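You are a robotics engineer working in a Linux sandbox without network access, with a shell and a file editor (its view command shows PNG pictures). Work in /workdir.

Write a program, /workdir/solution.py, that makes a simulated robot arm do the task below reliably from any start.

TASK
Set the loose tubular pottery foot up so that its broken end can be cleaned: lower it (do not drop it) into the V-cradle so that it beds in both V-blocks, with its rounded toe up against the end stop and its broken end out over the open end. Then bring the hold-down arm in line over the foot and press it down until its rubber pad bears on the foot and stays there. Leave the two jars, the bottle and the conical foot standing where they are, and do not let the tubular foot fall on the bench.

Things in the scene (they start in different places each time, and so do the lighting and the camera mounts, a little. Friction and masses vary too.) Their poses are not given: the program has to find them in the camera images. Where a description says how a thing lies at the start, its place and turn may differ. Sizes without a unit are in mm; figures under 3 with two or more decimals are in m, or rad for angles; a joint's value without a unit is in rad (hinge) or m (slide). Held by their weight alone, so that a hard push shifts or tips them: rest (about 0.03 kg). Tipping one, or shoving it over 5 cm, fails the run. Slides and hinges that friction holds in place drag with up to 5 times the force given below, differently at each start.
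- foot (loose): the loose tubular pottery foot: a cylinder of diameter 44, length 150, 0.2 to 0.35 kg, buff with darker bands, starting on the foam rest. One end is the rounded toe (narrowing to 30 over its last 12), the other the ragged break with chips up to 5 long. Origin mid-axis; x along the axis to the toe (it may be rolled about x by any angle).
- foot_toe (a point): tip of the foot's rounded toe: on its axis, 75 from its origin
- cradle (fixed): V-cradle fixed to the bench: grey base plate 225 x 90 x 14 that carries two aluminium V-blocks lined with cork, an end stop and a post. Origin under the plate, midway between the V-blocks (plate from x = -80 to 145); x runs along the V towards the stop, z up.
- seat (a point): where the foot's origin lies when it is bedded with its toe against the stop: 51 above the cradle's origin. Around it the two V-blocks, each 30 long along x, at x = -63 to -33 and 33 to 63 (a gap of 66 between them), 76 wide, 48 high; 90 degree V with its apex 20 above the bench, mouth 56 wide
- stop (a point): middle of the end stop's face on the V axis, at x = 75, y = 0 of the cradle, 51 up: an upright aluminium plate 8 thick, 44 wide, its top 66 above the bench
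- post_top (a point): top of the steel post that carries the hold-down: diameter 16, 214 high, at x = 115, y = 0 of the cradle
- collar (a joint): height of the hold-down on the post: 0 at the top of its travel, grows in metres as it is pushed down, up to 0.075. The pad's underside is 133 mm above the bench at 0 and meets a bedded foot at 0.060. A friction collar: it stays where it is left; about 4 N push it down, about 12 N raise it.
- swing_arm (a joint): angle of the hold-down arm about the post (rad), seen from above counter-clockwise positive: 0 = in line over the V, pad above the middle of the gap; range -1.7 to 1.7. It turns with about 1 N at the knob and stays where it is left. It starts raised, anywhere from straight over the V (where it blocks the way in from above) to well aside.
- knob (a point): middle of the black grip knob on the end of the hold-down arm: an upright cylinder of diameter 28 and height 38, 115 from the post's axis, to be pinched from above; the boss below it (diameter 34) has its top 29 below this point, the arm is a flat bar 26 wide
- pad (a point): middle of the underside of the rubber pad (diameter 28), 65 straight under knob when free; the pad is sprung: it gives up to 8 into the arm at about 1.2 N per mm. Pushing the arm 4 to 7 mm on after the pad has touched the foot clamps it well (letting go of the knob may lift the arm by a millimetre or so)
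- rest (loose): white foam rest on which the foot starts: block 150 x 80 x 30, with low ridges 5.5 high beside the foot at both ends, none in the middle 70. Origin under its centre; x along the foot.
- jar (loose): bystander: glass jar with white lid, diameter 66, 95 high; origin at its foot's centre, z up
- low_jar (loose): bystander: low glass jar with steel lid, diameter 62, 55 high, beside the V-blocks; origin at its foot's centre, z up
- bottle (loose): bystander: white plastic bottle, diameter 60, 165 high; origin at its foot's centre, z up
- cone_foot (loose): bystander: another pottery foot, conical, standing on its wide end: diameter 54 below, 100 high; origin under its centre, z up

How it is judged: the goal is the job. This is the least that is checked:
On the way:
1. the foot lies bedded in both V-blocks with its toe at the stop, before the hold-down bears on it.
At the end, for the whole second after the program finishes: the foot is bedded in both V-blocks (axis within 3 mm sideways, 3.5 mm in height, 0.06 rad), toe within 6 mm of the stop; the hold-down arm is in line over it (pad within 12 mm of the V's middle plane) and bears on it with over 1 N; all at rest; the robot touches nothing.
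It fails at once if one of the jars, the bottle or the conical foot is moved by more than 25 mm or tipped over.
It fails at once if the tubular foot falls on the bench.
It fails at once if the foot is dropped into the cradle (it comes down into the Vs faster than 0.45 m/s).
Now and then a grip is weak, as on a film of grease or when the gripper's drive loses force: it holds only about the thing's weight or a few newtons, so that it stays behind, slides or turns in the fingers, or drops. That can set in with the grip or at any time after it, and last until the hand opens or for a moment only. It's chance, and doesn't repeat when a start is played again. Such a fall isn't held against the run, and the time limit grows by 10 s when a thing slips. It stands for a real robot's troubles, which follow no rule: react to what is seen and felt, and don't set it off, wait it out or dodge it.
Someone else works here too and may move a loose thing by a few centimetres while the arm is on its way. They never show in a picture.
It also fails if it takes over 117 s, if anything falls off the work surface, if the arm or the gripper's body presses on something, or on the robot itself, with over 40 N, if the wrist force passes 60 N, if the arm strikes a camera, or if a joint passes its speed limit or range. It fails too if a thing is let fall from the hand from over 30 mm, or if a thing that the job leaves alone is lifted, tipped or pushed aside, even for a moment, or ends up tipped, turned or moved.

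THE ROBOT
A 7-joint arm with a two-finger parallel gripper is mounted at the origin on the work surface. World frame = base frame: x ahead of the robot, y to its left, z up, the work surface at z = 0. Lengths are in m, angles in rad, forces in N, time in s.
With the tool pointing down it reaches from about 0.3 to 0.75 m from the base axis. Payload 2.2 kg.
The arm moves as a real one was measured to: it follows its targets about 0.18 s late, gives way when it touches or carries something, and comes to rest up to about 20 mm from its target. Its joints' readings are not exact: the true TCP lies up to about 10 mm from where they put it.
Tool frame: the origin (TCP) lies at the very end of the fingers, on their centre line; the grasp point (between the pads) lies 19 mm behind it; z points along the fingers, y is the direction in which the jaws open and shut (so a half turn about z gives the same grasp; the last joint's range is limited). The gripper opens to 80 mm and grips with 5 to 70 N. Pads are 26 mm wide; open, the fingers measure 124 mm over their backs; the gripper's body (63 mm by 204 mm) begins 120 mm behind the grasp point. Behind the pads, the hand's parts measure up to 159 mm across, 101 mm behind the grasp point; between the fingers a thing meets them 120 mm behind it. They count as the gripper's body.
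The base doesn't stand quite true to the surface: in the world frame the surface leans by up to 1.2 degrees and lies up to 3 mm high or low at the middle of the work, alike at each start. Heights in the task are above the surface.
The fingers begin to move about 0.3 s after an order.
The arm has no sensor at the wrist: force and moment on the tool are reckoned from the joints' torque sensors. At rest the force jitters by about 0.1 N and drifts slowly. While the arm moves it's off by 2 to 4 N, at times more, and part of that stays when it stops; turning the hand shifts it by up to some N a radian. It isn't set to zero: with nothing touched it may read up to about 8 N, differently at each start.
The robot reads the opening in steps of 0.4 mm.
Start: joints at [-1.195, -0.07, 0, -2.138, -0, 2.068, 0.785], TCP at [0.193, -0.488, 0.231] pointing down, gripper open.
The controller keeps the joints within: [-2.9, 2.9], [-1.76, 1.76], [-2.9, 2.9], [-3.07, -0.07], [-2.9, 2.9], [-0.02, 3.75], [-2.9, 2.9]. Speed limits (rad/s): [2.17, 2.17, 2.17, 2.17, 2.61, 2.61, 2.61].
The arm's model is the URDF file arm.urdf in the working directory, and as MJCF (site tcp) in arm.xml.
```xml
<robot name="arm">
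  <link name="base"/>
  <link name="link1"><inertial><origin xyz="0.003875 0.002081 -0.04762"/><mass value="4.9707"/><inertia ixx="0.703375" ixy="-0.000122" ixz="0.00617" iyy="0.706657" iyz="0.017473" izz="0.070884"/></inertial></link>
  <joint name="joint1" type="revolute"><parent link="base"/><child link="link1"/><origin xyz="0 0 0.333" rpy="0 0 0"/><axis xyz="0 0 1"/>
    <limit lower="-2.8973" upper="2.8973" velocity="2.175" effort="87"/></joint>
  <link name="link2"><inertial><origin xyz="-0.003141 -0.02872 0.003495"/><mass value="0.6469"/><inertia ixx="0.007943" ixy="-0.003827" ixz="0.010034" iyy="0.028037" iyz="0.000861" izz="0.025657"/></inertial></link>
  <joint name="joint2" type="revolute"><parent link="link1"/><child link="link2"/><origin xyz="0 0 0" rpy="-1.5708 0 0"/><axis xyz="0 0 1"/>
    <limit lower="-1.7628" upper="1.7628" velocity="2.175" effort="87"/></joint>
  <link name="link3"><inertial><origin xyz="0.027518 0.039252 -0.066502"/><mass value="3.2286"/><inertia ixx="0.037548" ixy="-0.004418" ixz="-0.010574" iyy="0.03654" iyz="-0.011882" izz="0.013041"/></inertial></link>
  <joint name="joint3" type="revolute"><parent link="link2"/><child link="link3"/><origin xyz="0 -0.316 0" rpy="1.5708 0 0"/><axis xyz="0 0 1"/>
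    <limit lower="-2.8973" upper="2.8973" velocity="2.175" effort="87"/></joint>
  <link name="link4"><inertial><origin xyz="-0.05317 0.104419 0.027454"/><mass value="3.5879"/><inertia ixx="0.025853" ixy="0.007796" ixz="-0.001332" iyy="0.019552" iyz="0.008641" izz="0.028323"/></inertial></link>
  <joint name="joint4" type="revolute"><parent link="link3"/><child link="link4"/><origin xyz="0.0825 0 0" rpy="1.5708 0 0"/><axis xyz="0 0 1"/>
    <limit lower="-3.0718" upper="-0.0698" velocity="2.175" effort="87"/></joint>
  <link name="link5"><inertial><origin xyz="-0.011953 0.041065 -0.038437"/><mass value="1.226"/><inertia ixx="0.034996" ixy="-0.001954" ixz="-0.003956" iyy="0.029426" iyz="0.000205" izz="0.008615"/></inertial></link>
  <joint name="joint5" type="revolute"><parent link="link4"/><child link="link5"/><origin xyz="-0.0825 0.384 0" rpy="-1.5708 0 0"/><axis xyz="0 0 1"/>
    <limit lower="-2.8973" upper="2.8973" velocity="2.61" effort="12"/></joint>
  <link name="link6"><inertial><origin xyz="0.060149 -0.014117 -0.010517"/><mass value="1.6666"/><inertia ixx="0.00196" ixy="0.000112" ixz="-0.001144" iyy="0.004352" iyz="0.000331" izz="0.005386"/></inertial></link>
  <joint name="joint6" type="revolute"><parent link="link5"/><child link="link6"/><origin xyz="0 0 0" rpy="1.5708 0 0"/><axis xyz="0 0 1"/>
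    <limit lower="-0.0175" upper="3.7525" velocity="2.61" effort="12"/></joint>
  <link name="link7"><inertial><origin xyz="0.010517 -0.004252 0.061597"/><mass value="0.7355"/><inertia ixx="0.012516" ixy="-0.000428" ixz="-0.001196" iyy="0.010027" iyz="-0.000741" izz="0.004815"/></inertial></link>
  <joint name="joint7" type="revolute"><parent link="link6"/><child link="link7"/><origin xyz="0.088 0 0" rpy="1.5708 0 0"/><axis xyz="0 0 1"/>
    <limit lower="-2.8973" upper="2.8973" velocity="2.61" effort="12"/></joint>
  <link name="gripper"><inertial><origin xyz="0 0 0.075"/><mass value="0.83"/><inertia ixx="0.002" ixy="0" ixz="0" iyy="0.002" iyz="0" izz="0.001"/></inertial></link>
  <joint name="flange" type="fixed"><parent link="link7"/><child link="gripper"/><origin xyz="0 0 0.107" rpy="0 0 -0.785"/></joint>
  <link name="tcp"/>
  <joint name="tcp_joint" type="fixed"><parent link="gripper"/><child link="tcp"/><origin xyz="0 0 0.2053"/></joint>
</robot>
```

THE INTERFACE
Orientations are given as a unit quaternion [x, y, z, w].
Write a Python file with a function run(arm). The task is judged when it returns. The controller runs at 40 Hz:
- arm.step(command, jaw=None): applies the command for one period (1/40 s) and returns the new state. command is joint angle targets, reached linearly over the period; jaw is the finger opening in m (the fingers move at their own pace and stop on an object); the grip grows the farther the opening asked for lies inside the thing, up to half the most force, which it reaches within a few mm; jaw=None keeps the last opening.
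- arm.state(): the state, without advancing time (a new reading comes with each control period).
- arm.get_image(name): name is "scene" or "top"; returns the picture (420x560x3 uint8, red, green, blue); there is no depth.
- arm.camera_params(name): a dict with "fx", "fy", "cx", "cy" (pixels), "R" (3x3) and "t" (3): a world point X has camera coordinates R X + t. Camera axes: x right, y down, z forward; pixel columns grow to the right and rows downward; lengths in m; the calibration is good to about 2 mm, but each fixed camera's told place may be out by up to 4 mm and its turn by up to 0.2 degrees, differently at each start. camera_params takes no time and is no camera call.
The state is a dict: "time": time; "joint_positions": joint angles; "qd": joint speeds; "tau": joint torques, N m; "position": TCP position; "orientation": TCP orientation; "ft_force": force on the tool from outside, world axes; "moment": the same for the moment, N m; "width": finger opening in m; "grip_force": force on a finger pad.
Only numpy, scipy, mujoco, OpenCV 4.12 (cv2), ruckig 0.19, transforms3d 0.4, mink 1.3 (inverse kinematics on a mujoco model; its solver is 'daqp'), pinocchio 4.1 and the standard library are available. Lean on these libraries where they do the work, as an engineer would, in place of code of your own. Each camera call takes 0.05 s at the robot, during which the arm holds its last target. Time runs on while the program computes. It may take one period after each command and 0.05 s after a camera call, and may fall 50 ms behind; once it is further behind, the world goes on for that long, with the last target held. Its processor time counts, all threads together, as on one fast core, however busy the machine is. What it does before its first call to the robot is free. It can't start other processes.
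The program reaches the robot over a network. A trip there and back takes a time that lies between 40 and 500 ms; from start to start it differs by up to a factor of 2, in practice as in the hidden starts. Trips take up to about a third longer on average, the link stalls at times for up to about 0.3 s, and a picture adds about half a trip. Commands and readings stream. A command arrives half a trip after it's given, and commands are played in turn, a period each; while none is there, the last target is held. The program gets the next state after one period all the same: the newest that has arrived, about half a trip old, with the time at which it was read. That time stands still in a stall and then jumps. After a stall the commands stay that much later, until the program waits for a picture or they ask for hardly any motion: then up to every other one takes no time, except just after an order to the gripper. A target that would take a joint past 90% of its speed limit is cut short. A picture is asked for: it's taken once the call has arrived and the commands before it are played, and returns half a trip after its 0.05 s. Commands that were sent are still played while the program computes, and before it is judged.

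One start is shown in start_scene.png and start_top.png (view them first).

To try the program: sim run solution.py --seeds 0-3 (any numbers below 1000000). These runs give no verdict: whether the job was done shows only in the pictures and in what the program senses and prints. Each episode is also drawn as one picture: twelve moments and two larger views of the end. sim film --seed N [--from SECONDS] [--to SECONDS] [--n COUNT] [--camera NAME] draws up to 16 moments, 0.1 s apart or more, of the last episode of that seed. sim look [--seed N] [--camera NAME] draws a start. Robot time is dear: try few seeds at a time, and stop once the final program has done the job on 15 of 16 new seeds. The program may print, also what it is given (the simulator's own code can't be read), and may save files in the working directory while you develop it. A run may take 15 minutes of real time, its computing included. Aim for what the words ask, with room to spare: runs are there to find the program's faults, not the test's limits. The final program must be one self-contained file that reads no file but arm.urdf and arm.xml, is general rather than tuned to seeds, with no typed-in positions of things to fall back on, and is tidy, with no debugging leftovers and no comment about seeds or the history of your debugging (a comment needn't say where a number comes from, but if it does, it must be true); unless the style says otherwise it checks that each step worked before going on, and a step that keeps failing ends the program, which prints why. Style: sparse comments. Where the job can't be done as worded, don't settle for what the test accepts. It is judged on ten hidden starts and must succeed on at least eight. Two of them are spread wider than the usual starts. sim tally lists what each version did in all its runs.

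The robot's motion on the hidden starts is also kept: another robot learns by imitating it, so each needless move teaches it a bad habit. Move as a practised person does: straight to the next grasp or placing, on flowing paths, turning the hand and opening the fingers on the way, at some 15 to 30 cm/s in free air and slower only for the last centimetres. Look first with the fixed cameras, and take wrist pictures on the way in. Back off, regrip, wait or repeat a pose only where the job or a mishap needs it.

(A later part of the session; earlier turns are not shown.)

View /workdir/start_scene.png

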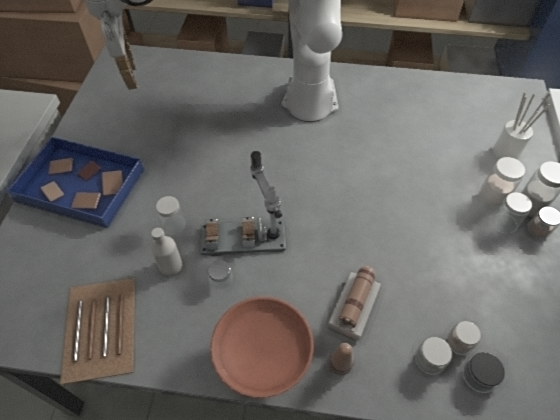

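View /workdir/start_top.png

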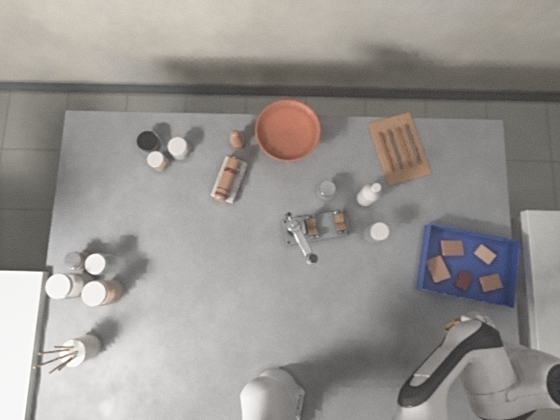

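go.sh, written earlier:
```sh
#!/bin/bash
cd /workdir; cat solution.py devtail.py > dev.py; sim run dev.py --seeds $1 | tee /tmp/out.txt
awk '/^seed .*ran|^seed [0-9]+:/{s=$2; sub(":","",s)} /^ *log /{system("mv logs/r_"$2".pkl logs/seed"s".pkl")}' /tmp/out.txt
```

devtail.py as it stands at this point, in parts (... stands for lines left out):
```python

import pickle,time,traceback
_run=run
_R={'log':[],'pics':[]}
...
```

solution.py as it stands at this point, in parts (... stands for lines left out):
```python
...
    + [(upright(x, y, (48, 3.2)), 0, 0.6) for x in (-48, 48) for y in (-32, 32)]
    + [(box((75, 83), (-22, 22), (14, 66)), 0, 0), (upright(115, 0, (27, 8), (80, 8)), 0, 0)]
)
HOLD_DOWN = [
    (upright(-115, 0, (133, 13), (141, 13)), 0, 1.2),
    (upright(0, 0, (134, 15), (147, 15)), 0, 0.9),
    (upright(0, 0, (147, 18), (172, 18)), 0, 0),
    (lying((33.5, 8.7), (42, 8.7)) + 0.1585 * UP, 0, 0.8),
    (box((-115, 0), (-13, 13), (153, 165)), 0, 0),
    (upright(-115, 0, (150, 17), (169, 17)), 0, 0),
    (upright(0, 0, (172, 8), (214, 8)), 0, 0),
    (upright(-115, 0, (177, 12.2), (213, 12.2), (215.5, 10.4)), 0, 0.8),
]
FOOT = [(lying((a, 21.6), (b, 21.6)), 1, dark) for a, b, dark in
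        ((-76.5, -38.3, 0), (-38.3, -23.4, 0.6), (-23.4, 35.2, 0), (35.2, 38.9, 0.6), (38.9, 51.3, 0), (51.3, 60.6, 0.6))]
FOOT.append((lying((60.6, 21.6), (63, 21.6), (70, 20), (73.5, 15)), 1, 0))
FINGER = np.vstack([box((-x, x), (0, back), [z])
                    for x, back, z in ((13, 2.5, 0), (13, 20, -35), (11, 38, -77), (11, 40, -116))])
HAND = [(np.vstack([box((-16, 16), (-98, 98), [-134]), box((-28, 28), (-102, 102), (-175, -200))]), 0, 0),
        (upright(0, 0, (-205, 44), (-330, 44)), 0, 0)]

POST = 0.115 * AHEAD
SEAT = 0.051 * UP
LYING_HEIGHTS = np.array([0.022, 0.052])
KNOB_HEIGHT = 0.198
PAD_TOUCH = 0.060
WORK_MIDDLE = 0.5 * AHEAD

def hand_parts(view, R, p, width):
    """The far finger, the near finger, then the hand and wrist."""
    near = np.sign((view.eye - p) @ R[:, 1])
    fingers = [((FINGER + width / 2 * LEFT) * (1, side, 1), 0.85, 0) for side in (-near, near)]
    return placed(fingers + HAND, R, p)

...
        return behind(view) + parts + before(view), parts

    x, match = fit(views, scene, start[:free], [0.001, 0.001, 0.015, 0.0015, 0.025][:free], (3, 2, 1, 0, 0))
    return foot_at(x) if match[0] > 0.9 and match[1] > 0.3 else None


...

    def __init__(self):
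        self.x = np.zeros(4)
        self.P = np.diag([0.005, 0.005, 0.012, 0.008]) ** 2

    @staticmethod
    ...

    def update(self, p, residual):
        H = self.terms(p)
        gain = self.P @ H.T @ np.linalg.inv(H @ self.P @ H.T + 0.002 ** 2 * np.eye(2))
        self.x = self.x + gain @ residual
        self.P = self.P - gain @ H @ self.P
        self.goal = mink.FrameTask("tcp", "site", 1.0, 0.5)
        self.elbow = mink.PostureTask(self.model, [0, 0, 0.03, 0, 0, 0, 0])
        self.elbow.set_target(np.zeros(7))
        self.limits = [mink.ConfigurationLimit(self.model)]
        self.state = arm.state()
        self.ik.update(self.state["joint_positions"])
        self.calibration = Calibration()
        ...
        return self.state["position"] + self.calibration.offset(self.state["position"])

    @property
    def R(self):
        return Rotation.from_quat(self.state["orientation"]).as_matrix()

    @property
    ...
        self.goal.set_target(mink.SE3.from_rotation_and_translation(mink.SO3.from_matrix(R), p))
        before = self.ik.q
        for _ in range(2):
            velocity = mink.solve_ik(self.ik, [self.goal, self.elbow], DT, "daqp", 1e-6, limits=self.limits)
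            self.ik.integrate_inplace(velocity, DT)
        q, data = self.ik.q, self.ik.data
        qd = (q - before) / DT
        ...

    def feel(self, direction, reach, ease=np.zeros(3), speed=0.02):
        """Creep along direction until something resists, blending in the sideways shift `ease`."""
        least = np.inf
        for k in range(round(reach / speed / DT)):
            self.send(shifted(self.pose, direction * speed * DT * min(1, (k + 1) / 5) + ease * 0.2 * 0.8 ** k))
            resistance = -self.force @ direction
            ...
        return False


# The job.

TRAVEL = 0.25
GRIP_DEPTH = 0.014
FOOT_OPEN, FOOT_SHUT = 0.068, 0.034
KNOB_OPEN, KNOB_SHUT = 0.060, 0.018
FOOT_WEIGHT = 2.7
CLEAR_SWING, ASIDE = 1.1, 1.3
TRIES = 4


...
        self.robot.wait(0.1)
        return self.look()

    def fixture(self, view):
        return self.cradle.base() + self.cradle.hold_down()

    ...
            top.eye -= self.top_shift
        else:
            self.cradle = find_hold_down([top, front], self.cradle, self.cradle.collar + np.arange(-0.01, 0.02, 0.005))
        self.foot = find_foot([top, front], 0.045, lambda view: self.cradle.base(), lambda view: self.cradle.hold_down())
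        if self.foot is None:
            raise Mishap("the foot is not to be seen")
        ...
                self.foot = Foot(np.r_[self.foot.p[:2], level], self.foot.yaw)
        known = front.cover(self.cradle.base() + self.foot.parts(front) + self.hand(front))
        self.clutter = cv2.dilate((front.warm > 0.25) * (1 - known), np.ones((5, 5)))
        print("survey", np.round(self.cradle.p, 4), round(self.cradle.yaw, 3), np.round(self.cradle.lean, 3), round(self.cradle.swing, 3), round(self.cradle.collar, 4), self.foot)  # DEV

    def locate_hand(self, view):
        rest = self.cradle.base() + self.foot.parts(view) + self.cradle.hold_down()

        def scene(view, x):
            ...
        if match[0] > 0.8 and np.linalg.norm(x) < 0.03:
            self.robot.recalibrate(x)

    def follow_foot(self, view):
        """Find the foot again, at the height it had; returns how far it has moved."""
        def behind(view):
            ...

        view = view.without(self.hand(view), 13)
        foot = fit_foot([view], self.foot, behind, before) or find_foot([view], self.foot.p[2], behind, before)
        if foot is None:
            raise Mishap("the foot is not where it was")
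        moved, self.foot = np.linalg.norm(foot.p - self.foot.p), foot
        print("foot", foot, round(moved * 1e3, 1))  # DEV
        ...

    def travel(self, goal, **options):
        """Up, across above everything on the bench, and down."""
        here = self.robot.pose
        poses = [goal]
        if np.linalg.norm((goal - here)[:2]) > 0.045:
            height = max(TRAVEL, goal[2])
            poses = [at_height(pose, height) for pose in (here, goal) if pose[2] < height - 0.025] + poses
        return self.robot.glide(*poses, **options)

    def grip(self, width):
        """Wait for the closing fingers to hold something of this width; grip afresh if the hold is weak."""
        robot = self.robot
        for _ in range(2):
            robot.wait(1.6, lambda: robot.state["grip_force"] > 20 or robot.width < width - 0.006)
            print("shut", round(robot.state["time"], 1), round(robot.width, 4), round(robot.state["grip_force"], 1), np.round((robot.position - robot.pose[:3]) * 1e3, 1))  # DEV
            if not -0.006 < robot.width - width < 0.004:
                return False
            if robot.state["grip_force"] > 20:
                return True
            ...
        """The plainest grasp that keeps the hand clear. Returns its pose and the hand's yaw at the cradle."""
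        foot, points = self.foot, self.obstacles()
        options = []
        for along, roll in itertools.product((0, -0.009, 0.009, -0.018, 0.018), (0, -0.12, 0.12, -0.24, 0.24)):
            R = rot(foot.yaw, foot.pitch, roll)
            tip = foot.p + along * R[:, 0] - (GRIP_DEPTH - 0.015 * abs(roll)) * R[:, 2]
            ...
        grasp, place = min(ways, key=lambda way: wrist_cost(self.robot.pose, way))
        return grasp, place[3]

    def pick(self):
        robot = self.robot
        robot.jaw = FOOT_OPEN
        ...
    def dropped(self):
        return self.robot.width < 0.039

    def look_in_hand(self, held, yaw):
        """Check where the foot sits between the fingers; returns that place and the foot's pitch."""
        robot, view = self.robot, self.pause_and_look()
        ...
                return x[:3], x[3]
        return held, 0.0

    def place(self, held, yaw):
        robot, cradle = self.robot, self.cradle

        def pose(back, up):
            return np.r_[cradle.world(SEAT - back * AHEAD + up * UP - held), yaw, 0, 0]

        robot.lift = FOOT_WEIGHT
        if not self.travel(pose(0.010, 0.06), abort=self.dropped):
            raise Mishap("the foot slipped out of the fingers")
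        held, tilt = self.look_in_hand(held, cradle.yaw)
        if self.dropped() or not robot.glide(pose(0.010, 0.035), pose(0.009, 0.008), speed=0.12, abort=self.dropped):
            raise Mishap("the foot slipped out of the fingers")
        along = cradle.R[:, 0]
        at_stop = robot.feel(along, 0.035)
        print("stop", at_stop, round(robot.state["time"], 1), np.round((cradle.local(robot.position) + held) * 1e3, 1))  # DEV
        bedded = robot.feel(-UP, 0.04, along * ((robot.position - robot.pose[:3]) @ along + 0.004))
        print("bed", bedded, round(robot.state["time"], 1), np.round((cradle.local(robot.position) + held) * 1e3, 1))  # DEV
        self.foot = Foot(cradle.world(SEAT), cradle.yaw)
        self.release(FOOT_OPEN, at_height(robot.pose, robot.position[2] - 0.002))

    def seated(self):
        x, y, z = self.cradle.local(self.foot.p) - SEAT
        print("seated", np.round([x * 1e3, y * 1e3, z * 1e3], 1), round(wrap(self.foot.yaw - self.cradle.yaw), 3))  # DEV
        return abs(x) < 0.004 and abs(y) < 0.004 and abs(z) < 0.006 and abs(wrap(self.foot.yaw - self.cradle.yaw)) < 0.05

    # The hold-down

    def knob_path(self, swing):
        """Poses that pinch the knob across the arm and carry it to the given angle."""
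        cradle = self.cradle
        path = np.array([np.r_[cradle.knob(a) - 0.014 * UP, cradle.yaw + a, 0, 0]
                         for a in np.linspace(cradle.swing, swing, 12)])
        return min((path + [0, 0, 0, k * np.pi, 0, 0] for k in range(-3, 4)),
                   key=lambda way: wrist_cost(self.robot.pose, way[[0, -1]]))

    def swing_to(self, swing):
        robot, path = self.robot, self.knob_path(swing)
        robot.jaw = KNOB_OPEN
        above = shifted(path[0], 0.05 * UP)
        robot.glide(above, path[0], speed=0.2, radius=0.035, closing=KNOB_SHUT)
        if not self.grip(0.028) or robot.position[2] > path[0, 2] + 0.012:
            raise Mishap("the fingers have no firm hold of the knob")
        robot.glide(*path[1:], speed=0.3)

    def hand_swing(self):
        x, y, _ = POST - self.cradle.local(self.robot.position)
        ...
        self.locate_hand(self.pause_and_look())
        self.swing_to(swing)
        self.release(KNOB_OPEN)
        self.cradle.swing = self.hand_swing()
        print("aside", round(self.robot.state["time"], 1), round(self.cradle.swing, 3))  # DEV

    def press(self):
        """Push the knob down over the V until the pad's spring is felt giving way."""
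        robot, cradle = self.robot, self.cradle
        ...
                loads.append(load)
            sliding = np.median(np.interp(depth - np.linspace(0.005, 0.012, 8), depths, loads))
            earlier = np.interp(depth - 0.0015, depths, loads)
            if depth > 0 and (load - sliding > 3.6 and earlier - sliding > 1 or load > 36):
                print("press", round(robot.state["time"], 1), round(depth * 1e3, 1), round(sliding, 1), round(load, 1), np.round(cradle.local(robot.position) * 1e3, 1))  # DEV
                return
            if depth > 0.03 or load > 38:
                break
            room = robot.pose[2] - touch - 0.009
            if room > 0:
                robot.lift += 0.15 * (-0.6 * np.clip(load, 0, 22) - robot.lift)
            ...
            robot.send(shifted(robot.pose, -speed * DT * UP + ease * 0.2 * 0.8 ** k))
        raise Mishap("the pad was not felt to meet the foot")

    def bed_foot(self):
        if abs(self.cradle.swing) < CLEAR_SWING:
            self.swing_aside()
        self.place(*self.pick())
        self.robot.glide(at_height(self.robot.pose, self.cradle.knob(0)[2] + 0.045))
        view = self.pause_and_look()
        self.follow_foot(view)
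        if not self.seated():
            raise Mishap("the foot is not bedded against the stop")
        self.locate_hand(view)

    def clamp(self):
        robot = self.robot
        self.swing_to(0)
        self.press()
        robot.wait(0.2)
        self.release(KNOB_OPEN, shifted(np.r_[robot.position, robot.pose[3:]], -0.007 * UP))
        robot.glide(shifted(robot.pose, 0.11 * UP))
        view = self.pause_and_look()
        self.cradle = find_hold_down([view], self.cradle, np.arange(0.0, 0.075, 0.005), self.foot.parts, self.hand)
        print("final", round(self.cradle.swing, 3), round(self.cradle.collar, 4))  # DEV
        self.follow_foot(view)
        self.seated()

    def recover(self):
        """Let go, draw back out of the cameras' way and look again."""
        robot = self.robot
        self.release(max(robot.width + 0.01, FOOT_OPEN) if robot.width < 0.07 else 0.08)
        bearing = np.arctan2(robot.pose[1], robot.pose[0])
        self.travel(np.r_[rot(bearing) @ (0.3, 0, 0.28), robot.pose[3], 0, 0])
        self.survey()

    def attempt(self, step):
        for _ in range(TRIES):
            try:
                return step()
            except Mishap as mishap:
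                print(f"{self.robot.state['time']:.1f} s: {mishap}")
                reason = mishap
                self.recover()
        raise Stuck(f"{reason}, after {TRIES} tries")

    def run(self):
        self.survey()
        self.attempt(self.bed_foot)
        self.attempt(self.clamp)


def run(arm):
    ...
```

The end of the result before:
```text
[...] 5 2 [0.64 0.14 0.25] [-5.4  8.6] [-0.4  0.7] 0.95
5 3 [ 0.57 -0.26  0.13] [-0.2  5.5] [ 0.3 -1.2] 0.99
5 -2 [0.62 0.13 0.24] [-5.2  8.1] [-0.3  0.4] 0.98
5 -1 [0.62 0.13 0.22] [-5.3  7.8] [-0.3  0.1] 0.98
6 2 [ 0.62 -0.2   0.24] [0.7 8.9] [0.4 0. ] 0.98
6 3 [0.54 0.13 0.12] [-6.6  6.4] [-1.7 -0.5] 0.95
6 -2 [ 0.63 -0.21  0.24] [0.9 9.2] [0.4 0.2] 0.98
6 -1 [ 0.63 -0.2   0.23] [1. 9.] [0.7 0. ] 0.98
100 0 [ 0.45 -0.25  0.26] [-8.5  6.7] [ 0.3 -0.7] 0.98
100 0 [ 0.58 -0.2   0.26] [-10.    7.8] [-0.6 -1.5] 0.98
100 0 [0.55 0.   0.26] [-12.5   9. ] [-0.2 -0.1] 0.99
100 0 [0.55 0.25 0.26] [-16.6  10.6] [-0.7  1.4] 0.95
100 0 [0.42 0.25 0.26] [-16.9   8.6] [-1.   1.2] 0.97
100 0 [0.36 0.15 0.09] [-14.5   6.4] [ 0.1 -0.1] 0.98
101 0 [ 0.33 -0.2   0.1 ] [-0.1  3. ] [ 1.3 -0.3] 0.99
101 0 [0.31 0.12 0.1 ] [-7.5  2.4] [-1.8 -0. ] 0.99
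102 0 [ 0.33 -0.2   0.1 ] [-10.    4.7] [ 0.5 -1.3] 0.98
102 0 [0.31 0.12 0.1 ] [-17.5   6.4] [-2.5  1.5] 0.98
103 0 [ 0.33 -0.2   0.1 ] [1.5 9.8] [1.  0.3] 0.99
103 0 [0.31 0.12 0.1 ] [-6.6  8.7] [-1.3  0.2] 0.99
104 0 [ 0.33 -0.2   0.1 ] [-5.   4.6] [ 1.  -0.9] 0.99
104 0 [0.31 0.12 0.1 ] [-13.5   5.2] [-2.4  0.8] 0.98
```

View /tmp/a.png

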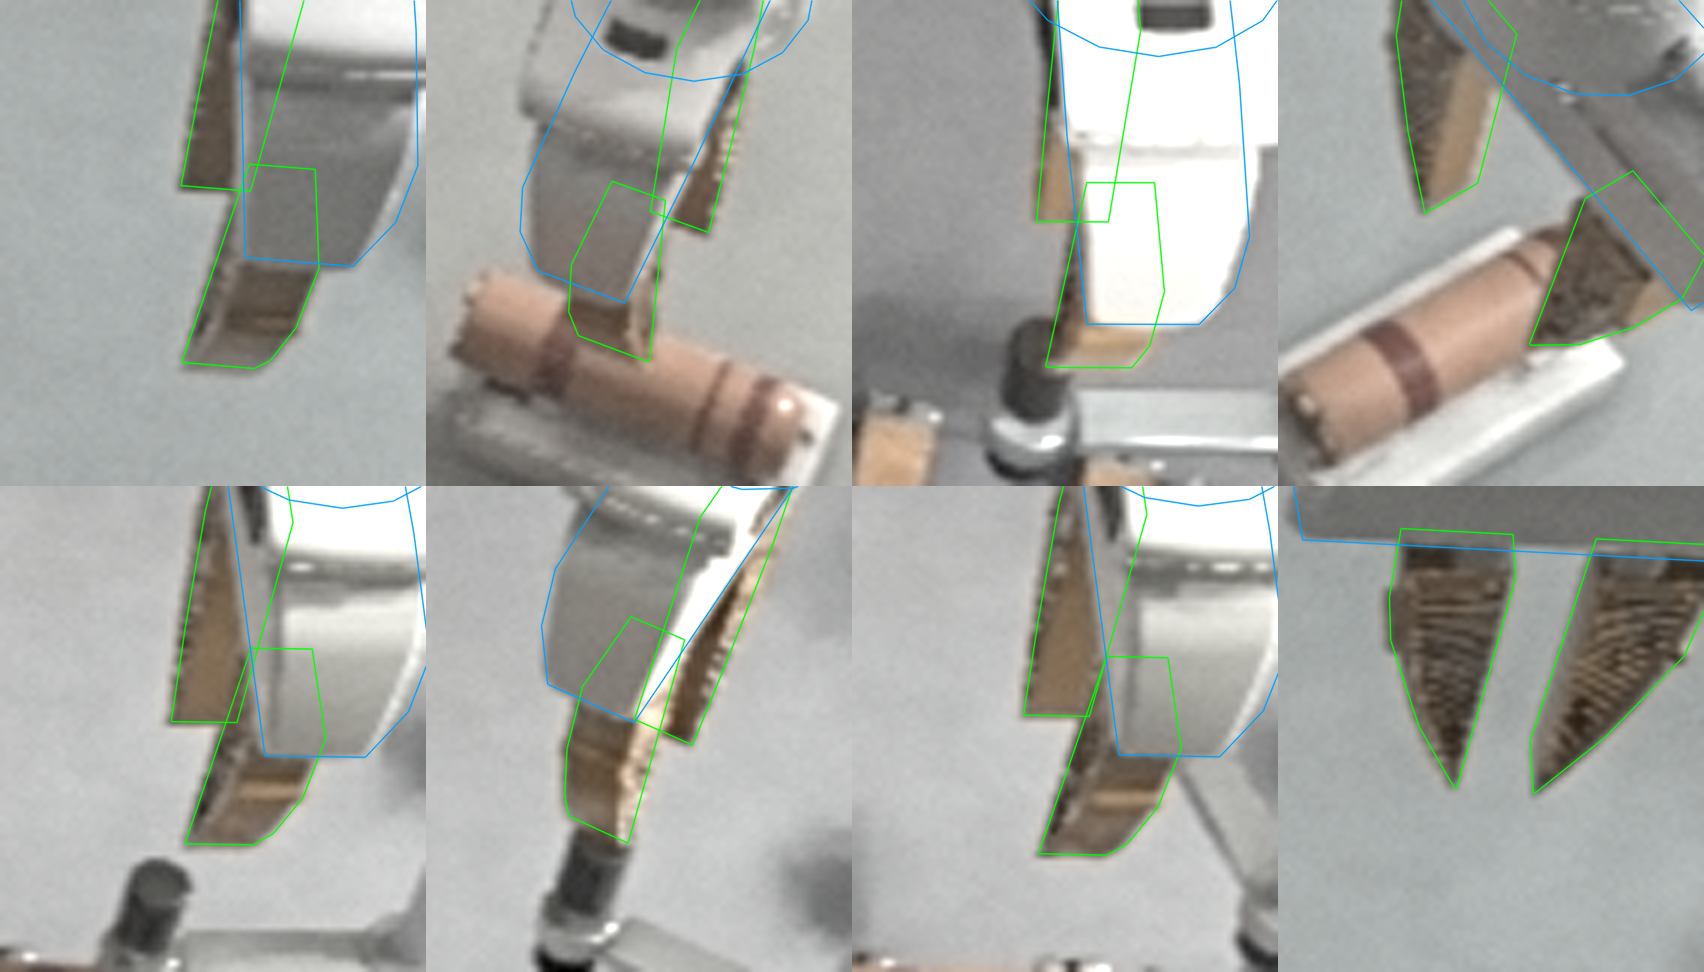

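```bash
cd /workdir; python - <<'E'
s=open('solution.py').read()
def rep(a,b):
    global s
    assert s.count(a)==1,a
    s=s.replace(a,b)
def between(a,b,new):
    global s
    i=s.index(a);j=s.index(b,i) if b else len(s)
    s=s[:i]+new+s[j:]
between("HOLD_DOWN = [","FOOT = [",'''HOLD_DOWN = [
    (upright(-115, 0, (135, 13), (143, 13)), 0, 1.2),
    (upright(0, 0, (136, 15), (149, 15)), 0, 0.9),
    (upright(0, 0, (149, 18), (174, 18)), 0, 0),
    (lying((33.5, 8.7), (42, 8.7)) + 0.1605 * UP, 0, 0.8),
    (box((-115, 0), (-13, 13), (155, 167)), 0, 0),
    (upright(-115, 0, (152, 17), (171, 17)), 0, 0),
    (upright(0, 0, (174, 8), (214, 8)), 0, 0),
    (upright(-115, 0, (179, 12.2), (215, 12.2), (217.5, 10.4)), 0, 0.8),
]
''')
between("FINGER = ","POST = ",'''FINGER = np.vstack([box((-x, x), (0, back), [z])
                    for x, back, z in ((13, 1, 0), (11.7, 20.5, -34.5), (10.7, 38.8, -81), (10.7, 40.4, -117))])
HAND = [(np.vstack([box((-16.7, 16.7), (-94, 94), [-137.3]), box((-21.4, 21.4), (-102, 102), (-172, -200)),
                    box((-23.4, 23.4), (-50, 50), (-172, -200))]), 0, 0),
        (upright(0, 0, (-205, 44), (-330, 44)), 0, 0)]
# The hand's tilt from what its joints read, about the radial and tangential axes, as fitted to pictures.
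HAND_TILT = np.array([0.017, 0.007, 0])

''')
rep('''    near = np.sign((view.eye''','''    R = Rotation.from_rotvec(rot(np.arctan2(p[1], p[0])) @ HAND_TILT).as_matrix() @ R
    near = np.sign((view.eye''')
rep("(1, side, 1), 0.85, 0)","(1, side, 1), 0.9, 0)")
rep("[0.005, 0.005, 0.012, 0.008]","[0.004, 0.004, 0.02, 0.008]")
rep("0.002 ** 2 * np.eye(2)","0.0015 ** 2 * np.eye(2)")
rep('''        self.limits = [mink.ConfigurationLimit(self.model)]
''','''        speeds = {f"joint{i}": 1.6 if i < 5 else 2.1 for i in range(1, 8)}
        self.limits = [mink.ConfigurationLimit(self.model), mink.VelocityLimit(self.model, speeds)]
''')
rep('''mink.solve_ik(self.ik, [self.goal, self.elbow], DT, "daqp", 1e-6, limits=self.limits)
            self.ik.integrate_inplace(velocity, DT)''','''mink.solve_ik(self.ik, [self.goal, self.elbow], DT / 2, "daqp", 1e-4, limits=self.limits)
            self.ik.integrate_inplace(velocity, DT / 2)''')
between("        least = np.inf\n","# The job.",'''        least, progress = np.inf, []
        for k in range(round(reach / speed / DT)):
            self.send(shifted(self.pose, direction * speed * DT * min(1, (k + 1) / 5) + ease * 0.2 * 0.8 ** k))
            resistance = -self.force @ direction
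            progress.append(self.position @ direction)
            if self.slow and k > 8:
                least = min(least, resistance)
                if resistance - least > 3.2 and progress[-1] - progress[-5] < 0.0006:
                    return True
        return False


''')
rep("CLEAR_SWING, ASIDE = 1.1, 1.3","CLEAR_SWING, ASIDE = 1.15, 1.32")
rep("TRAVEL = 0.25\n","TRAVEL, TRAVEL_REACH = 0.25, 0.73\n")
rep("FOOT_WEIGHT = 2.7\n","FOOT_WEIGHT = 2.7\nFIRM_GRIP = 24\n")
s=s.replace('["grip_force"] > 20','["grip_force"] > FIRM_GRIP')
between("        here = self.robot.pose\n","    def grip(",'''        here = self.robot.pose
        poses = [goal]
        if np.linalg.norm((goal - here)[:2]) > 0.045:
            poses = [np.r_[pose[:2] * min(1, TRAVEL_REACH / np.linalg.norm(pose[:2])), TRAVEL, pose[3:]]
                     for pose in (here, goal) if pose[2] < TRAVEL - 0.025] + poses
        return self.robot.glide(*poses, **options)

''')
rep("(0, -0.009, 0.009, -0.018, 0.018)","(0, -0.008, 0.008, -0.016, 0.016)")
between("    def pick(self)","    def look_in_hand",'''    def hover(self, grasp):
        self.travel(shifted(grasp, rot(*grasp[3:]) @ UP * 0.085))
        return self.pause_and_look()

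    def pick(self):
        """Returns the foot's origin from the fingertips, in the foot's axes, and the hand's yaw for the cradle."""
        robot = self.robot
        robot.jaw = FOOT_OPEN
        grasp, _ = self.plan_grasp()
        for _ in range(TRIES):
            view = self.hover(grasp)
            moved = self.follow_foot(view)
            self.locate_hand(view)
            grasp, end_yaw = self.plan_grasp()
            if moved < 0.06 and abs(grasp[3] - robot.pose[3]) < 0.6:
                break
        else:
            raise Mishap("the foot does not lie still")
        robot.glide(shifted(grasp, rot(*grasp[3:]) @ UP * 0.055), grasp, speed=0.15, closing=FOOT_SHUT)
        if not self.grip(0.044) or robot.position[2] > grasp[2] + 0.008:
            raise Mishap("the fingers have no firm hold of the foot")
        return (self.foot.p - robot.position) @ rot(self.foot.yaw, self.foot.pitch) * (1, 0, 1), end_yaw

    def dropped(self):
        return self.robot.width < 0.038

    def carry(self, *poses, **options):
        if self.dropped() or not self.robot.glide(*poses, abort=self.dropped, **options) or self.dropped():
            raise Mishap("the foot slipped out of the fingers")

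''')
between("    def place(self","    def seated",'''    def place(self, held, yaw):
        robot, cradle = self.robot, self.cradle
        taken_at, taken_as = robot.pose, held

        def pose(back, up):
            return np.r_[cradle.world(SEAT - back * AHEAD + up * UP - held), yaw, 0, 0]

        def above_seat():
            return (cradle.local(robot.position) + held - SEAT)[2]

        def losing_it():
            weak = robot.state["grip_force"] < FIRM_GRIP and robot.position[2] < taken_at[2] + 0.04
            return weak or self.dropped()

        def put_back(reason):
            if not self.dropped():
                self.travel(shifted(taken_at, rot(self.foot.yaw) @ (taken_as - held)), abort=self.dropped)
            raise Mishap("the foot slipped out of the fingers" if self.dropped() else reason)

        robot.lift = FOOT_WEIGHT
        if not self.travel(pose(0.010, 0.06), abort=losing_it):
            put_back("the grip went weak")
        held, tilt = self.look_in_hand(held, cradle.yaw)
        if abs(held[0]) > 0.02:
            put_back("the foot is held too far from its middle")
        crooked, along = abs(tilt) > 0.15, cradle.R[:, 0]
        approach = [pose(0.010, 0.035)]
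        for _ in range(2):
            if crooked:
                self.carry(*approach, pose(0.012, -0.03), speed=0.04)
                robot.wait(0.6)
                held, approach = held - above_seat() * UP, []
            self.carry(*approach, pose(0.009, 0.007), speed=0.12)
            at_stop = robot.feel(along, 0.03)
            print("stop", at_stop, round(robot.state["time"], 1), np.round((cradle.local(robot.position) + held) * 1e3, 1))  # DEV
            bedded = robot.feel(-UP, 0.03, along * ((robot.position - robot.pose[:3]) @ along + 0.004))
            print("bed", bedded, round(robot.state["time"], 1), np.round((cradle.local(robot.position) + held) * 1e3, 1))  # DEV
            crooked, approach = above_seat() > 0.006 and not self.dropped(), [pose(0.012, 0.007)]
            if not crooked:
                break
        self.foot = Foot(cradle.world(SEAT), cradle.yaw)
        self.release(FOOT_OPEN, at_height(robot.pose, robot.position[2] - 0.002))

''')
rep("abs(x) < 0.004 and abs(y) < 0.004 and abs(z) < 0.006 and abs(wrap(self.foot.yaw - self.cradle.yaw)) < 0.05","-0.0048 < x < 0.004 and abs(y) < 0.006 and abs(z) < 0.006 and abs(wrap(self.foot.yaw - self.cradle.yaw)) < 0.1")
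rep("above = shifted(path[0], 0.05 * UP)","above = at_height(path[0], max(path[0, 2] + 0.05, robot.pose[2] - 0.01))")
rep("if depth > 0 and (","if depth > -0.001 and (")
rep("room = robot.pose[2] - touch - 0.009","room = robot.pose[2] - touch - 0.010")
between("    def bed_foot",'    def attempt','''    def bed_foot(self):
        if self.seated():
            return
        if abs(self.cradle.swing) < CLEAR_SWING:
            self.swing_aside()
        self.place(*self.pick())
        self.robot.glide(at_height(self.robot.pose, self.cradle.knob(0)[2] + 0.048))
        view = self.pause_and_look()
        self.follow_foot(view)
        if not self.seated():
            raise Mishap("the foot is not bedded against the stop")
        self.locate_hand(view)

    def clamp(self):
        robot = self.robot
        if not self.seated():
            raise Stuck("the foot has left its seat")
        self.swing_to(0)
        self.press()
        robot.wait(0.2)
        self.release(KNOB_OPEN, shifted(robot.reached, -0.007 * UP))
        robot.glide(shifted(robot.pose, 0.11 * UP))
        view = self.pause_and_look()
        self.cradle = find_hold_down([view], self.cradle, np.arange(0.0, 0.075, 0.005), self.foot.parts, self.hand)
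        print("final", round(self.cradle.swing, 3), round(self.cradle.collar, 4))  # DEV
        if self.cradle.collar < PAD_TOUCH - 0.001 or abs(self.cradle.swing) > 0.08:
            raise Mishap("the pad does not bear on the middle of the foot")
        self.follow_foot(view)
        if not self.seated():
            raise Mishap("the foot does not look bedded under the pad")

    def recover(self):
        """Let go and look again: from here if the foot just stayed behind, else from out of the cameras' way."""
        robot, foot = self.robot, self.foot
        self.release(max(robot.width, FOOT_OPEN), robot.reached)
        if np.linalg.norm((robot.position - foot.p)[:2]) < 0.06 < np.linalg.norm((self.cradle.p - foot.p)[:2]):
            seen = self.see_foot(self.hover(self.plan_grasp()[0]))
            if seen and np.linalg.norm(seen.p - foot.p) < 0.008:
                return
        drawn_back = np.r_[rot(np.arctan2(robot.pose[1], robot.pose[0])) @ (0.3, 0, 0.28), robot.pose[3], 0, 0]
        self.travel(drawn_back)
        if not self.survey():
            self.travel(self.home)
            if not self.survey():
                raise Stuck("the foot is not to be seen")

''')
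rep('''    @property
    def R(self)''','''    @property
    def reached(self):
        return np.r_[self.position, self.pose[3:]]

    @property
    def R(self)''')
between("        self.foot = find_foot([top","        known =",'''        foot = find_foot([top, front], 0.04, lambda view: self.cradle.base(), lambda view: self.cradle.hold_down())
        if foot is None:
            return False
        for level in self.cradle.bench(foot.p) + LYING_HEIGHTS:
            if abs(foot.p[2] - level) < 0.007 and abs(foot.pitch) < 0.07:
                foot = Foot(np.r_[foot.p[:2], level], foot.yaw)
        self.foot = foot
''')
rep('''self.foot)  # DEV

    def locate_hand''','''self.foot)  # DEV
        return True

    def locate_hand''')
rep('''        self.survey()
        self.attempt''','''        if not self.survey():
            raise Stuck("the foot is not to be seen")
        self.attempt''')
between("    def follow_foot","        if foot is None:\n            raise Mishap(\"the foot is not where",'''    def see_foot(self, view):
        """The foot as one view shows it, taken to lie at the height it had."""
        view = view.without(self.hand(view), 13)
        around = (lambda view: self.cradle.base()), (lambda view: self.cradle.hold_down())
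        return fit_foot([view], self.foot, *around) or find_foot([view], self.foot.p[2], *around)

    def follow_foot(self, view):
        """Returns how far the foot has moved."""
        foot = self.see_foot(view)
''')
between("    def fixture(","    def hand(","")
rep('''        self.cradle.swing = self.hand_swing()
''','''        self.cradle.swing = self.hand_swing()
        if abs(self.cradle.swing) < CLEAR_SWING:
            raise Mishap("the hold-down did not swing clear")
''')
rep("match[1] > 0.3 else None","match[1] > 0.3 else None")
rep('''    return foot_at(x) if match''','''    print("   footfit", np.round(match, 2))  # DEV
    return foot_at(x) if match''')
open('solution.py','w').write(s)
E
sed -i 's/^import pickle,time,traceback/import pickle,time,traceback\nnp.set_printoptions(suppress=True,legacy="1.25",precision=4)/' devtail.py
./go.sh 7-14 | grep -v -e drawn -e ' log '
```

```text
seed 7: ran (35.62 s, 0.72 s of it while the program computed)
  peaks (forces smoothed over 0.04 s; joint_speed as a share of its limit): {'wrist_N': 14.17, 'joint_speed': 0.64}
  printed:
       footfit [0.99 0.67]
    survey [ 0.5527  0.2883 -0.0034] 1.403 [-0.011 -0.014] -0.258 0.0112 Foot(p=array([ 0.4961, -0.1019,  0.0534]), yaw=2.512865201541549, pitch=0.0)
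    seated [-394.9  -10.2    1. ] 1.11
    hand 5.8 [-14.7  10.7] [-14.7  10.7] [0.84 0.  ]
    shut 7.4 0.0253 34.9 [ 1.9 -0.1 -2.1]
    aside 9.6 -1.304
       footfit [0.99 0.55]
    foot Foot(p=array([ 0.494 , -0.102 ,  0.0534]), yaw=2.4998802508396083, pitch=0.0) 2.1
    hand 13.9 [-5.7 10.6] [-1.5 -2.2] [0.97 0.  ]
    shut 15.6 0.0412 35.0 [ 0.2  1.6 -1.9]
    in hand [-0.8  0.  15.9] [-0.4 -5.1 15.9 -0. ] [0.98 0.65]
    stop True 21.3 [-0.1  0.4 58.8]
    bed True 22.0 [-0.3  0.1 53. ]
       footfit [0.99 0.61]
    foot Foot(p=array([0.5512, 0.2882, 0.0476]), yaw=1.3833522709483879, pitch=0.0) 1.2
    seated [-0.9  0.7 -0. ] -0.02
    hand 24.6 [-10.2  10.4] [ 4.  -0.2] [0.92 0.  ]
    seated [-0.9  0.7 -0. ] -0.02
    shut 27.5 0.0253 34.9 [-0.3  2.5 -3.9]
    in line [  5.9   1.6 169. ]
    press 31.7 0.9 10.2 13.8 [  5.8   0.2 119.3]
    final 0.035 0.0601
       footfit [0.99 0.65]
    foot Foot(p=array([0.5514, 0.2878, 0.0476]), yaw=1.3796406476409626, pitch=0.0) 0.5
    seated [-1.4  0.5 -0. ] -0.023
seed 8: ran (33.93 s, 0.7 s of it while the program computed)
  peaks (forces smoothed over 0.04 s; joint_speed as a share of its limit): {'wrist_N': 15.16, 'joint_speed': 0.57}
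  printed:
       footfit [0.99 0.62]
    survey [ 0.6103 -0.1959  0.0042] 1.74 [-0.011 -0.015] -0.006 0.0109 Foot(p=array([0.5504, 0.0773, 0.0514]), yaw=0.8463710584919248, pitch=0.0)
    seated [278.5  12.6   1. ] -0.894
    hand 5.2 [1.  8.8] [1.  8.8] [0.97 0.  ]
    shut 6.8 0.0253 35.0 [-0.9 -1.  -2.8]
    aside 9.2 -1.288
       footfit [0.99 0.62]
    foot Foot(p=array([0.551 , 0.0768, 0.0514]), yaw=0.8560196227115852, pitch=0.0) 0.8
    hand 11.9 [-0.5  6. ] [ 1.7 -1.5] [0.99 0.  ]
    shut 13.6 0.0412 35.0 [ 1.3 -0.2 -1.6]
    in hand [-0.7  0.  15.6] [-2.1 -2.  15.6 -0. ] [0.99 0.65]
    stop True 19.2 [ 0.3 -2.3 58.7]
    bed True 20.1 [ 0.4  0.1 50.9]
       footfit [1.   0.59]
    foot Foot(p=array([ 0.6103, -0.1955,  0.0552]), yaw=1.7283175487775602, pitch=0.0) 0.6
    seated [-0.4 -0.4 -0. ] -0.012
    hand 22.8 [1.5 9. ] [0.2 1. ] [0.98 0.  ]
    seated [-0.4 -0.4 -0. ] -0.012
    shut 25.6 0.0253 34.9 [ 1.9 -1.1 -2. ]
    in line [  4.3   4.6 170.3]
    press 30.0 2.2 8.8 12.5 [  4.6   1.9 119. ]
    final -0.005 0.0618
       footfit [0.99 0.59]
    foot Foot(p=array([ 0.6109, -0.1961,  0.0552]), yaw=1.7336109884701798, pitch=0.0) 0.8
    seated [-1.1 -0.9 -0. ] -0.007
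seed 9: ran (38.51 s, 0.72 s of it while the program computed)
  peaks (forces smoothed over 0.04 s; joint_speed as a share of its limit): {'wrist_N': 13.46, 'joint_speed': 0.66}
  printed:
       footfit [0.98 0.64]
    survey [ 0.4812  0.3205 -0.0022] 1.736 [-0.012 -0.006] -0.554 0.0021 Foot(p=array([ 0.6565, -0.2453,  0.0554]), yaw=2.63525177113203, pitch=0.0)
    seated [-587.4  -80.6    1. ] 0.9
    hand 6.0 [-11.5   8.4] [-11.5   8.4] [0.98 0.  ]
    shut 7.7 0.0253 34.9 [ 1.7  0.3 -1.8]
    aside 9.8 -1.319
       footfit [0.98 0.56]
    foot Foot(p=array([ 0.6554, -0.2455,  0.0554]), yaw=2.61981803505197, pitch=0.0) 1.1
    hand 14.4 [-2.5 12.6] [-3.3 -3.2] [0.98 0.  ]
    shut 16.2 0.0412 35.2 [ 1.6  0.7 -2.1]
    in hand [ 1.   0.  16.1] [ 3.6 -0.9 16.1 -0. ] [0.98 0.48]
    stop True 22.8 [ 2.8  0.7 57.4]
    bed True 23.8 [ 2.7  1.4 49.3]
       footfit [0.99 0.52]
    foot Foot(p=array([0.4811, 0.3201, 0.0488]), yaw=1.722380977083789, pitch=0.0) 0.9
    seated [-0.8 -0.3 -0. ] -0.013
    hand 26.7 [-10.6  10.6] [0.5 1.8] [0.97 0.  ]
    seated [-0.8 -0.3 -0. ] -0.013
    shut 30.1 0.0253 34.9 [ 0.6  1.4 -3.2]
    in line [  5.7   0.2 179. ]
    press 34.3 1.6 9.9 13.6 [  5.4  -0.6 119.5]
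    final 0.026 0.0604
       footfit [0.98 0.64]
    foot Foot(p=array([0.4811, 0.3202, 0.0488]), yaw=1.707019944838932, pitch=0.0) 0.2
    seated [-0.6 -0.4 -0. ] -0.029
seed 10: ran (34.22 s, 0.71 s of it while the program computed)
  peaks (forces smoothed over 0.04 s; joint_speed as a share of its limit): {'wrist_N': 15.02, 'joint_speed': 0.6}
  printed:
       footfit [0.99 0.62]
    survey [ 0.4976 -0.2552  0.0033] 1.356 [-0.011 -0.013] -1.042 0.016 Foot(p=array([0.5864, 0.1348, 0.0512]), yaw=2.395240106184308, pitch=0.0)
    seated [399.4  -4.4   1. ] 1.039
    hand 4.1 [ 1.9 10.6] [ 1.9 10.6] [0.99 0.  ]
    shut 5.9 0.0253 34.9 [-0.  -0.2 -0.4]
    aside 7.5 -1.318
       footfit [0.99 0.49]
    foot Foot(p=array([0.585 , 0.135 , 0.0512]), yaw=2.4108144716174804, pitch=0.0) 1.4
    hand 10.7 [-4.7 12.9] [-0.3 -0.2] [0.95 0.  ]
    shut 12.7 0.0412 35.0 [ 0.6  1.2 -2.6]
    in hand [-0.4  0.  16.6] [ 1.4  0.1 16.6  0. ] [0.99 0.54]
    stop True 18.6 [ 0.4 -1.6 58.3]
    bed True 19.4 [ 1.5 -0.1 52.5]
       footfit [0.99 0.57]
    foot Foot(p=array([ 0.4962, -0.2556,  0.0543]), yaw=1.3467366016016549, pitch=0.0) 1.3
    seated [-1.2  0.5 -0. ] -0.01
    hand 22.1 [ 0.8 12.3] [-2.3  0.1] [0.99 0.  ]
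    seated [-1.2  0.5 -0. ] -0.01
    shut 25.4 0.0243 35.0 [ 0.7  0.6 -1.6]
    in line [  3.8   3.3 166. ]
    press 30.0 0.9 8.9 12.7 [  3.9  -0.1 121.1]
    final 0.017 0.0603
       footfit [0.98 0.59]
    foot Foot(p=array([ 0.4964, -0.2566,  0.0543]), yaw=1.348265119964272, pitch=0.0) 1.1
    seated [-2.1  0.2 -0. ] -0.008
seed 11: ran (34.68 s, 0.75 s of it while the program computed)
  peaks (forces smoothed over 0.04 s; joint_speed as a share of its limit): {'wrist_N': 13.48, 'joint_speed': 0.62}
  printed:
       footfit [0.99 0.69]
    survey [ 0.5048 -0.1902  0.0023] 1.287 [-0.009 -0.012] -0.327 0.0023 Foot(p=array([0.582 , 0.1414, 0.051 ]), yaw=0.4388198339911237, pitch=0.0)
    seated [339.5  18.1   1. ] -0.848
    hand 4.8 [-2.5  7.2] [-2.5  7.2] [0.99 0.  ]
    shut 6.4 0.0253 33.4 [ 0.2  0.3 -1.4]
    aside 8.6 -1.315
       footfit [0.99 0.73]
    foot Foot(p=array([0.5822, 0.1411, 0.051 ]), yaw=0.439387456365179, pitch=0.0) 0.4
    hand 11.5 [-7.3  4.5] [-1.4 -2.1] [0.99 0.  ]
    shut 13.3 0.0412 35.0 [ 1.4  0.6 -2. ]
    in hand [-1.6  0.  16. ] [-4.9 -0.2 16.   0. ] [0.99 0.44]
    stop True 19.2 [-2.1 -0.9 56.8]
    bed True 20.2 [-2.1 -0.3 51.7]
       footfit [0.99 0.63]
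    foot Foot(p=array([ 0.5043, -0.1907,  0.0533]), yaw=1.2777992119327863, pitch=0.0) 1.2
    seated [-1.2 -0.3 -0. ] -0.009
    hand 23.0 [-3.2  7.2] [-0.2  0.3] [0.99 0.  ]
    seated [-1.2 -0.3 -0. ] -0.009
    shut 26.0 0.0253 35.0 [ 0.3 -0.9 -1.9]
    in line [  1.2   2.  179.7]
    press 30.4 1.6 9.1 12.8 [  1.6   0.4 120.3]
    final -0.001 0.0622
       footfit [0.99 0.7 ]
    foot Foot(p=array([ 0.5039, -0.1915,  0.0533]), yaw=1.291087243445969, pitch=0.0) 0.8
    seated [-2.  -0.2 -0. ] 0.004
seed 12: ran (37.28 s, 0.71 s of it while the program computed)
  peaks (forces smoothed over 0.04 s; joint_speed as a share of its limit): {'wrist_N': 17.3, 'joint_speed': 0.54}
  printed:
       footfit [0.98 0.7 ]
    survey [ 0.4451  0.2777 -0.0046] 1.378 [-0.016 -0.013] 0.424 0.0059 Foot(p=array([ 0.4882, -0.2391,  0.055 ]), yaw=0.20582295511215107, pitch=0.0)
    seated [-499.5 -142.4    1. ] -1.172
    hand 6.0 [-2.3  7.5] [-2.3  7.5] [0.98 0.  ]
    shut 7.5 0.0253 33.4 [ 1.3  0.6 -2.4]
    aside 9.6 1.321
       footfit [0.99 0.71]
    foot Foot(p=array([ 0.489 , -0.2374,  0.055 ]), yaw=0.1891690471906279, pitch=0.0) 1.9
    hand 14.1 [3.7 8.6] [-0.1  2.2] [0.98 0.  ]
    shut 15.7 0.0412 35.2 [ 0.7 -0.6 -1.4]
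    in hand [-0.6  0.  15.4] [-3.4 -3.8 15.4 -0. ] [0.99 0.67]
    stop True 22.0 [-0.5 -0.2 57.4]
    bed True 22.8 [-0.3 -0.5 51.6]
       footfit [0.99 0.57]
    foot Foot(p=array([0.4457, 0.277 , 0.0464]), yaw=1.3562082631695151, pitch=0.0) 1.9
    seated [-1.  -1.6 -0. ] -0.022
    hand 25.4 [-3.3  6.9] [-0.7 -0.1] [0.98 0.  ]
    seated [-1.  -1.6 -0. ] -0.022
    shut 28.2 0.0253 32.6 [ 1.7 -0.7 -3.3]
    in line [ -0.4  -1.3 176.1]
    press 33.2 5.7 11.7 15.4 [ -0.5   0.8 116.4]
    final -0.002 0.065
       footfit [0.99 0.57]
    foot Foot(p=array([0.4475, 0.2769, 0.0464]), yaw=1.3073628700240827, pitch=0.0) 1.7
    seated [-0.9 -3.3 -0.1] -0.07
seed 13: ran (35.29 s, 0.8 s of it while the program computed)
  peaks (forces smoothed over 0.04 s; joint_speed as a share of its limit): {'wrist_N': 14.49, 'joint_speed': 0.64}
  printed:
       footfit [ 0.99 -0.03]
       footfit [0.99 0.67]
    survey [ 0.5993  0.1644 -0.0007] 1.425 [-0.015 -0.013] -0.89 0.0026 Foot(p=array([ 0.5968, -0.165 ,  0.0555]), yaw=5.758147827836169, pitch=0.0)
    seated [-326.8  -46.4    1. ] -1.95
    hand 5.5 [-8.8  8.4] [-8.8  8.4] [0.99 0.  ]
    shut 7.1 0.0257 34.9 [ 0.9  1.2 -2.1]
    aside 8.9 -1.312
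       footfit [0.99 0.77]
    foot Foot(p=array([ 0.5959, -0.1644,  0.0555]), yaw=5.741336777750962, pitch=0.0) 1.1
    hand 12.4 [-4.9  8.8] [-2.9 -2.7] [0.98 0.  ]
    shut 14.1 0.0412 35.1 [ 1.6  1.6 -1.9]
    in hand [-0.5 -0.  15.9] [-3.6 -2.9 15.9 -0. ] [0.99 0.72]
    stop True 20.1 [ 0.4  0.1 58.3]
    bed True 20.9 [ 0.7  0.6 52.1]
       footfit [0.99 0.53]
    foot Foot(p=array([0.5988, 0.1646, 0.0503]), yaw=1.4250044890014968, pitch=0.0) 0.5
    seated [-0.3 -0.3 -0. ] 0.0
    hand 24.0 [-7.4  8.5] [ 0.8 -0.1] [0.95 0.  ]
    seated [-0.3 -0.3 -0. ] 0.0
    shut 26.9 0.0253 35.0 [ 0.4 -0.1 -4.2]
    in line [  2.    3.  177.4]
    press 31.3 1.8 9.2 12.9 [  1.9   1.7 118.2]
    final -0.006 0.0615
       footfit [0.99 0.56]
    foot Foot(p=array([0.5993, 0.1642, 0.0503]), yaw=1.4151115173741775, pitch=0.0) 0.6
    seated [-0.7 -0.9 -0. ] -0.01
seed 14: ran (35.31 s, 0.71 s of it while the program computed)
  peaks (forces smoothed over 0.04 s; joint_speed as a share of its limit): {'wrist_N': 14.6, 'joint_speed': 0.51}
  printed:
       footfit [0.99 0.6 ]
    survey [ 0.4871  0.2671 -0.004 ] 1.788 [-0.012 -0.014] 0.726 -0.0002 Foot(p=array([ 0.6366, -0.0841,  0.0548]), yaw=2.386960225086401, pitch=0.0)
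    seated [-376.1  -70.7    1. ] 0.599
    hand 5.5 [-9.   9.5] [-9.   9.5] [0.97 0.  ]
    shut 7.1 0.0253 35.0 [ 1.4 -0.2 -2.9]
    aside 9.0 1.313
       footfit [0.99 0.48]
    foot Foot(p=array([ 0.6366, -0.0834,  0.0548]), yaw=2.369375031312438, pitch=0.0) 0.7
    hand 12.6 [-2.2 13.5] [-0.3  1.4] [0.98 0.  ]
    shut 14.3 0.0412 35.3 [ 1.2  1.5 -1.9]
    in hand [-0.2  0.  15.9] [ 2.4 -1.5 15.9 -0. ] [0.99 0.46]
    stop True 20.1 [ 2.2  1.1 57. ]
    bed True 21.0 [ 2.4 -0.8 51.7]
       footfit [0.99 0.44]
    foot Foot(p=array([0.4873, 0.2674, 0.047 ]), yaw=1.7739747400178736, pitch=0.0) 0.9
    seated [-0.6 -0.7 -0. ] -0.014
    hand 23.8 [-8.5 10.9] [-0.6  2.2] [0.95 0.  ]
    seated [-0.6 -0.7 -0. ] -0.014
    shut 26.7 0.0253 34.9 [ 1.1  1.2 -2.8]
    in line [ -0.5  -4.4 182. ]
    press 31.2 1.9 9.5 13.4 [ -0.2  -1.5 120. ]
    final 0.013 0.0609
       footfit [0.99 0.52]
    foot Foot(p=array([0.4876, 0.2672, 0.047 ]), yaw=1.751830451000756, pitch=0.0) 0.4
    seated [-0.9 -0.9 -0. ] -0.037
8 run
```

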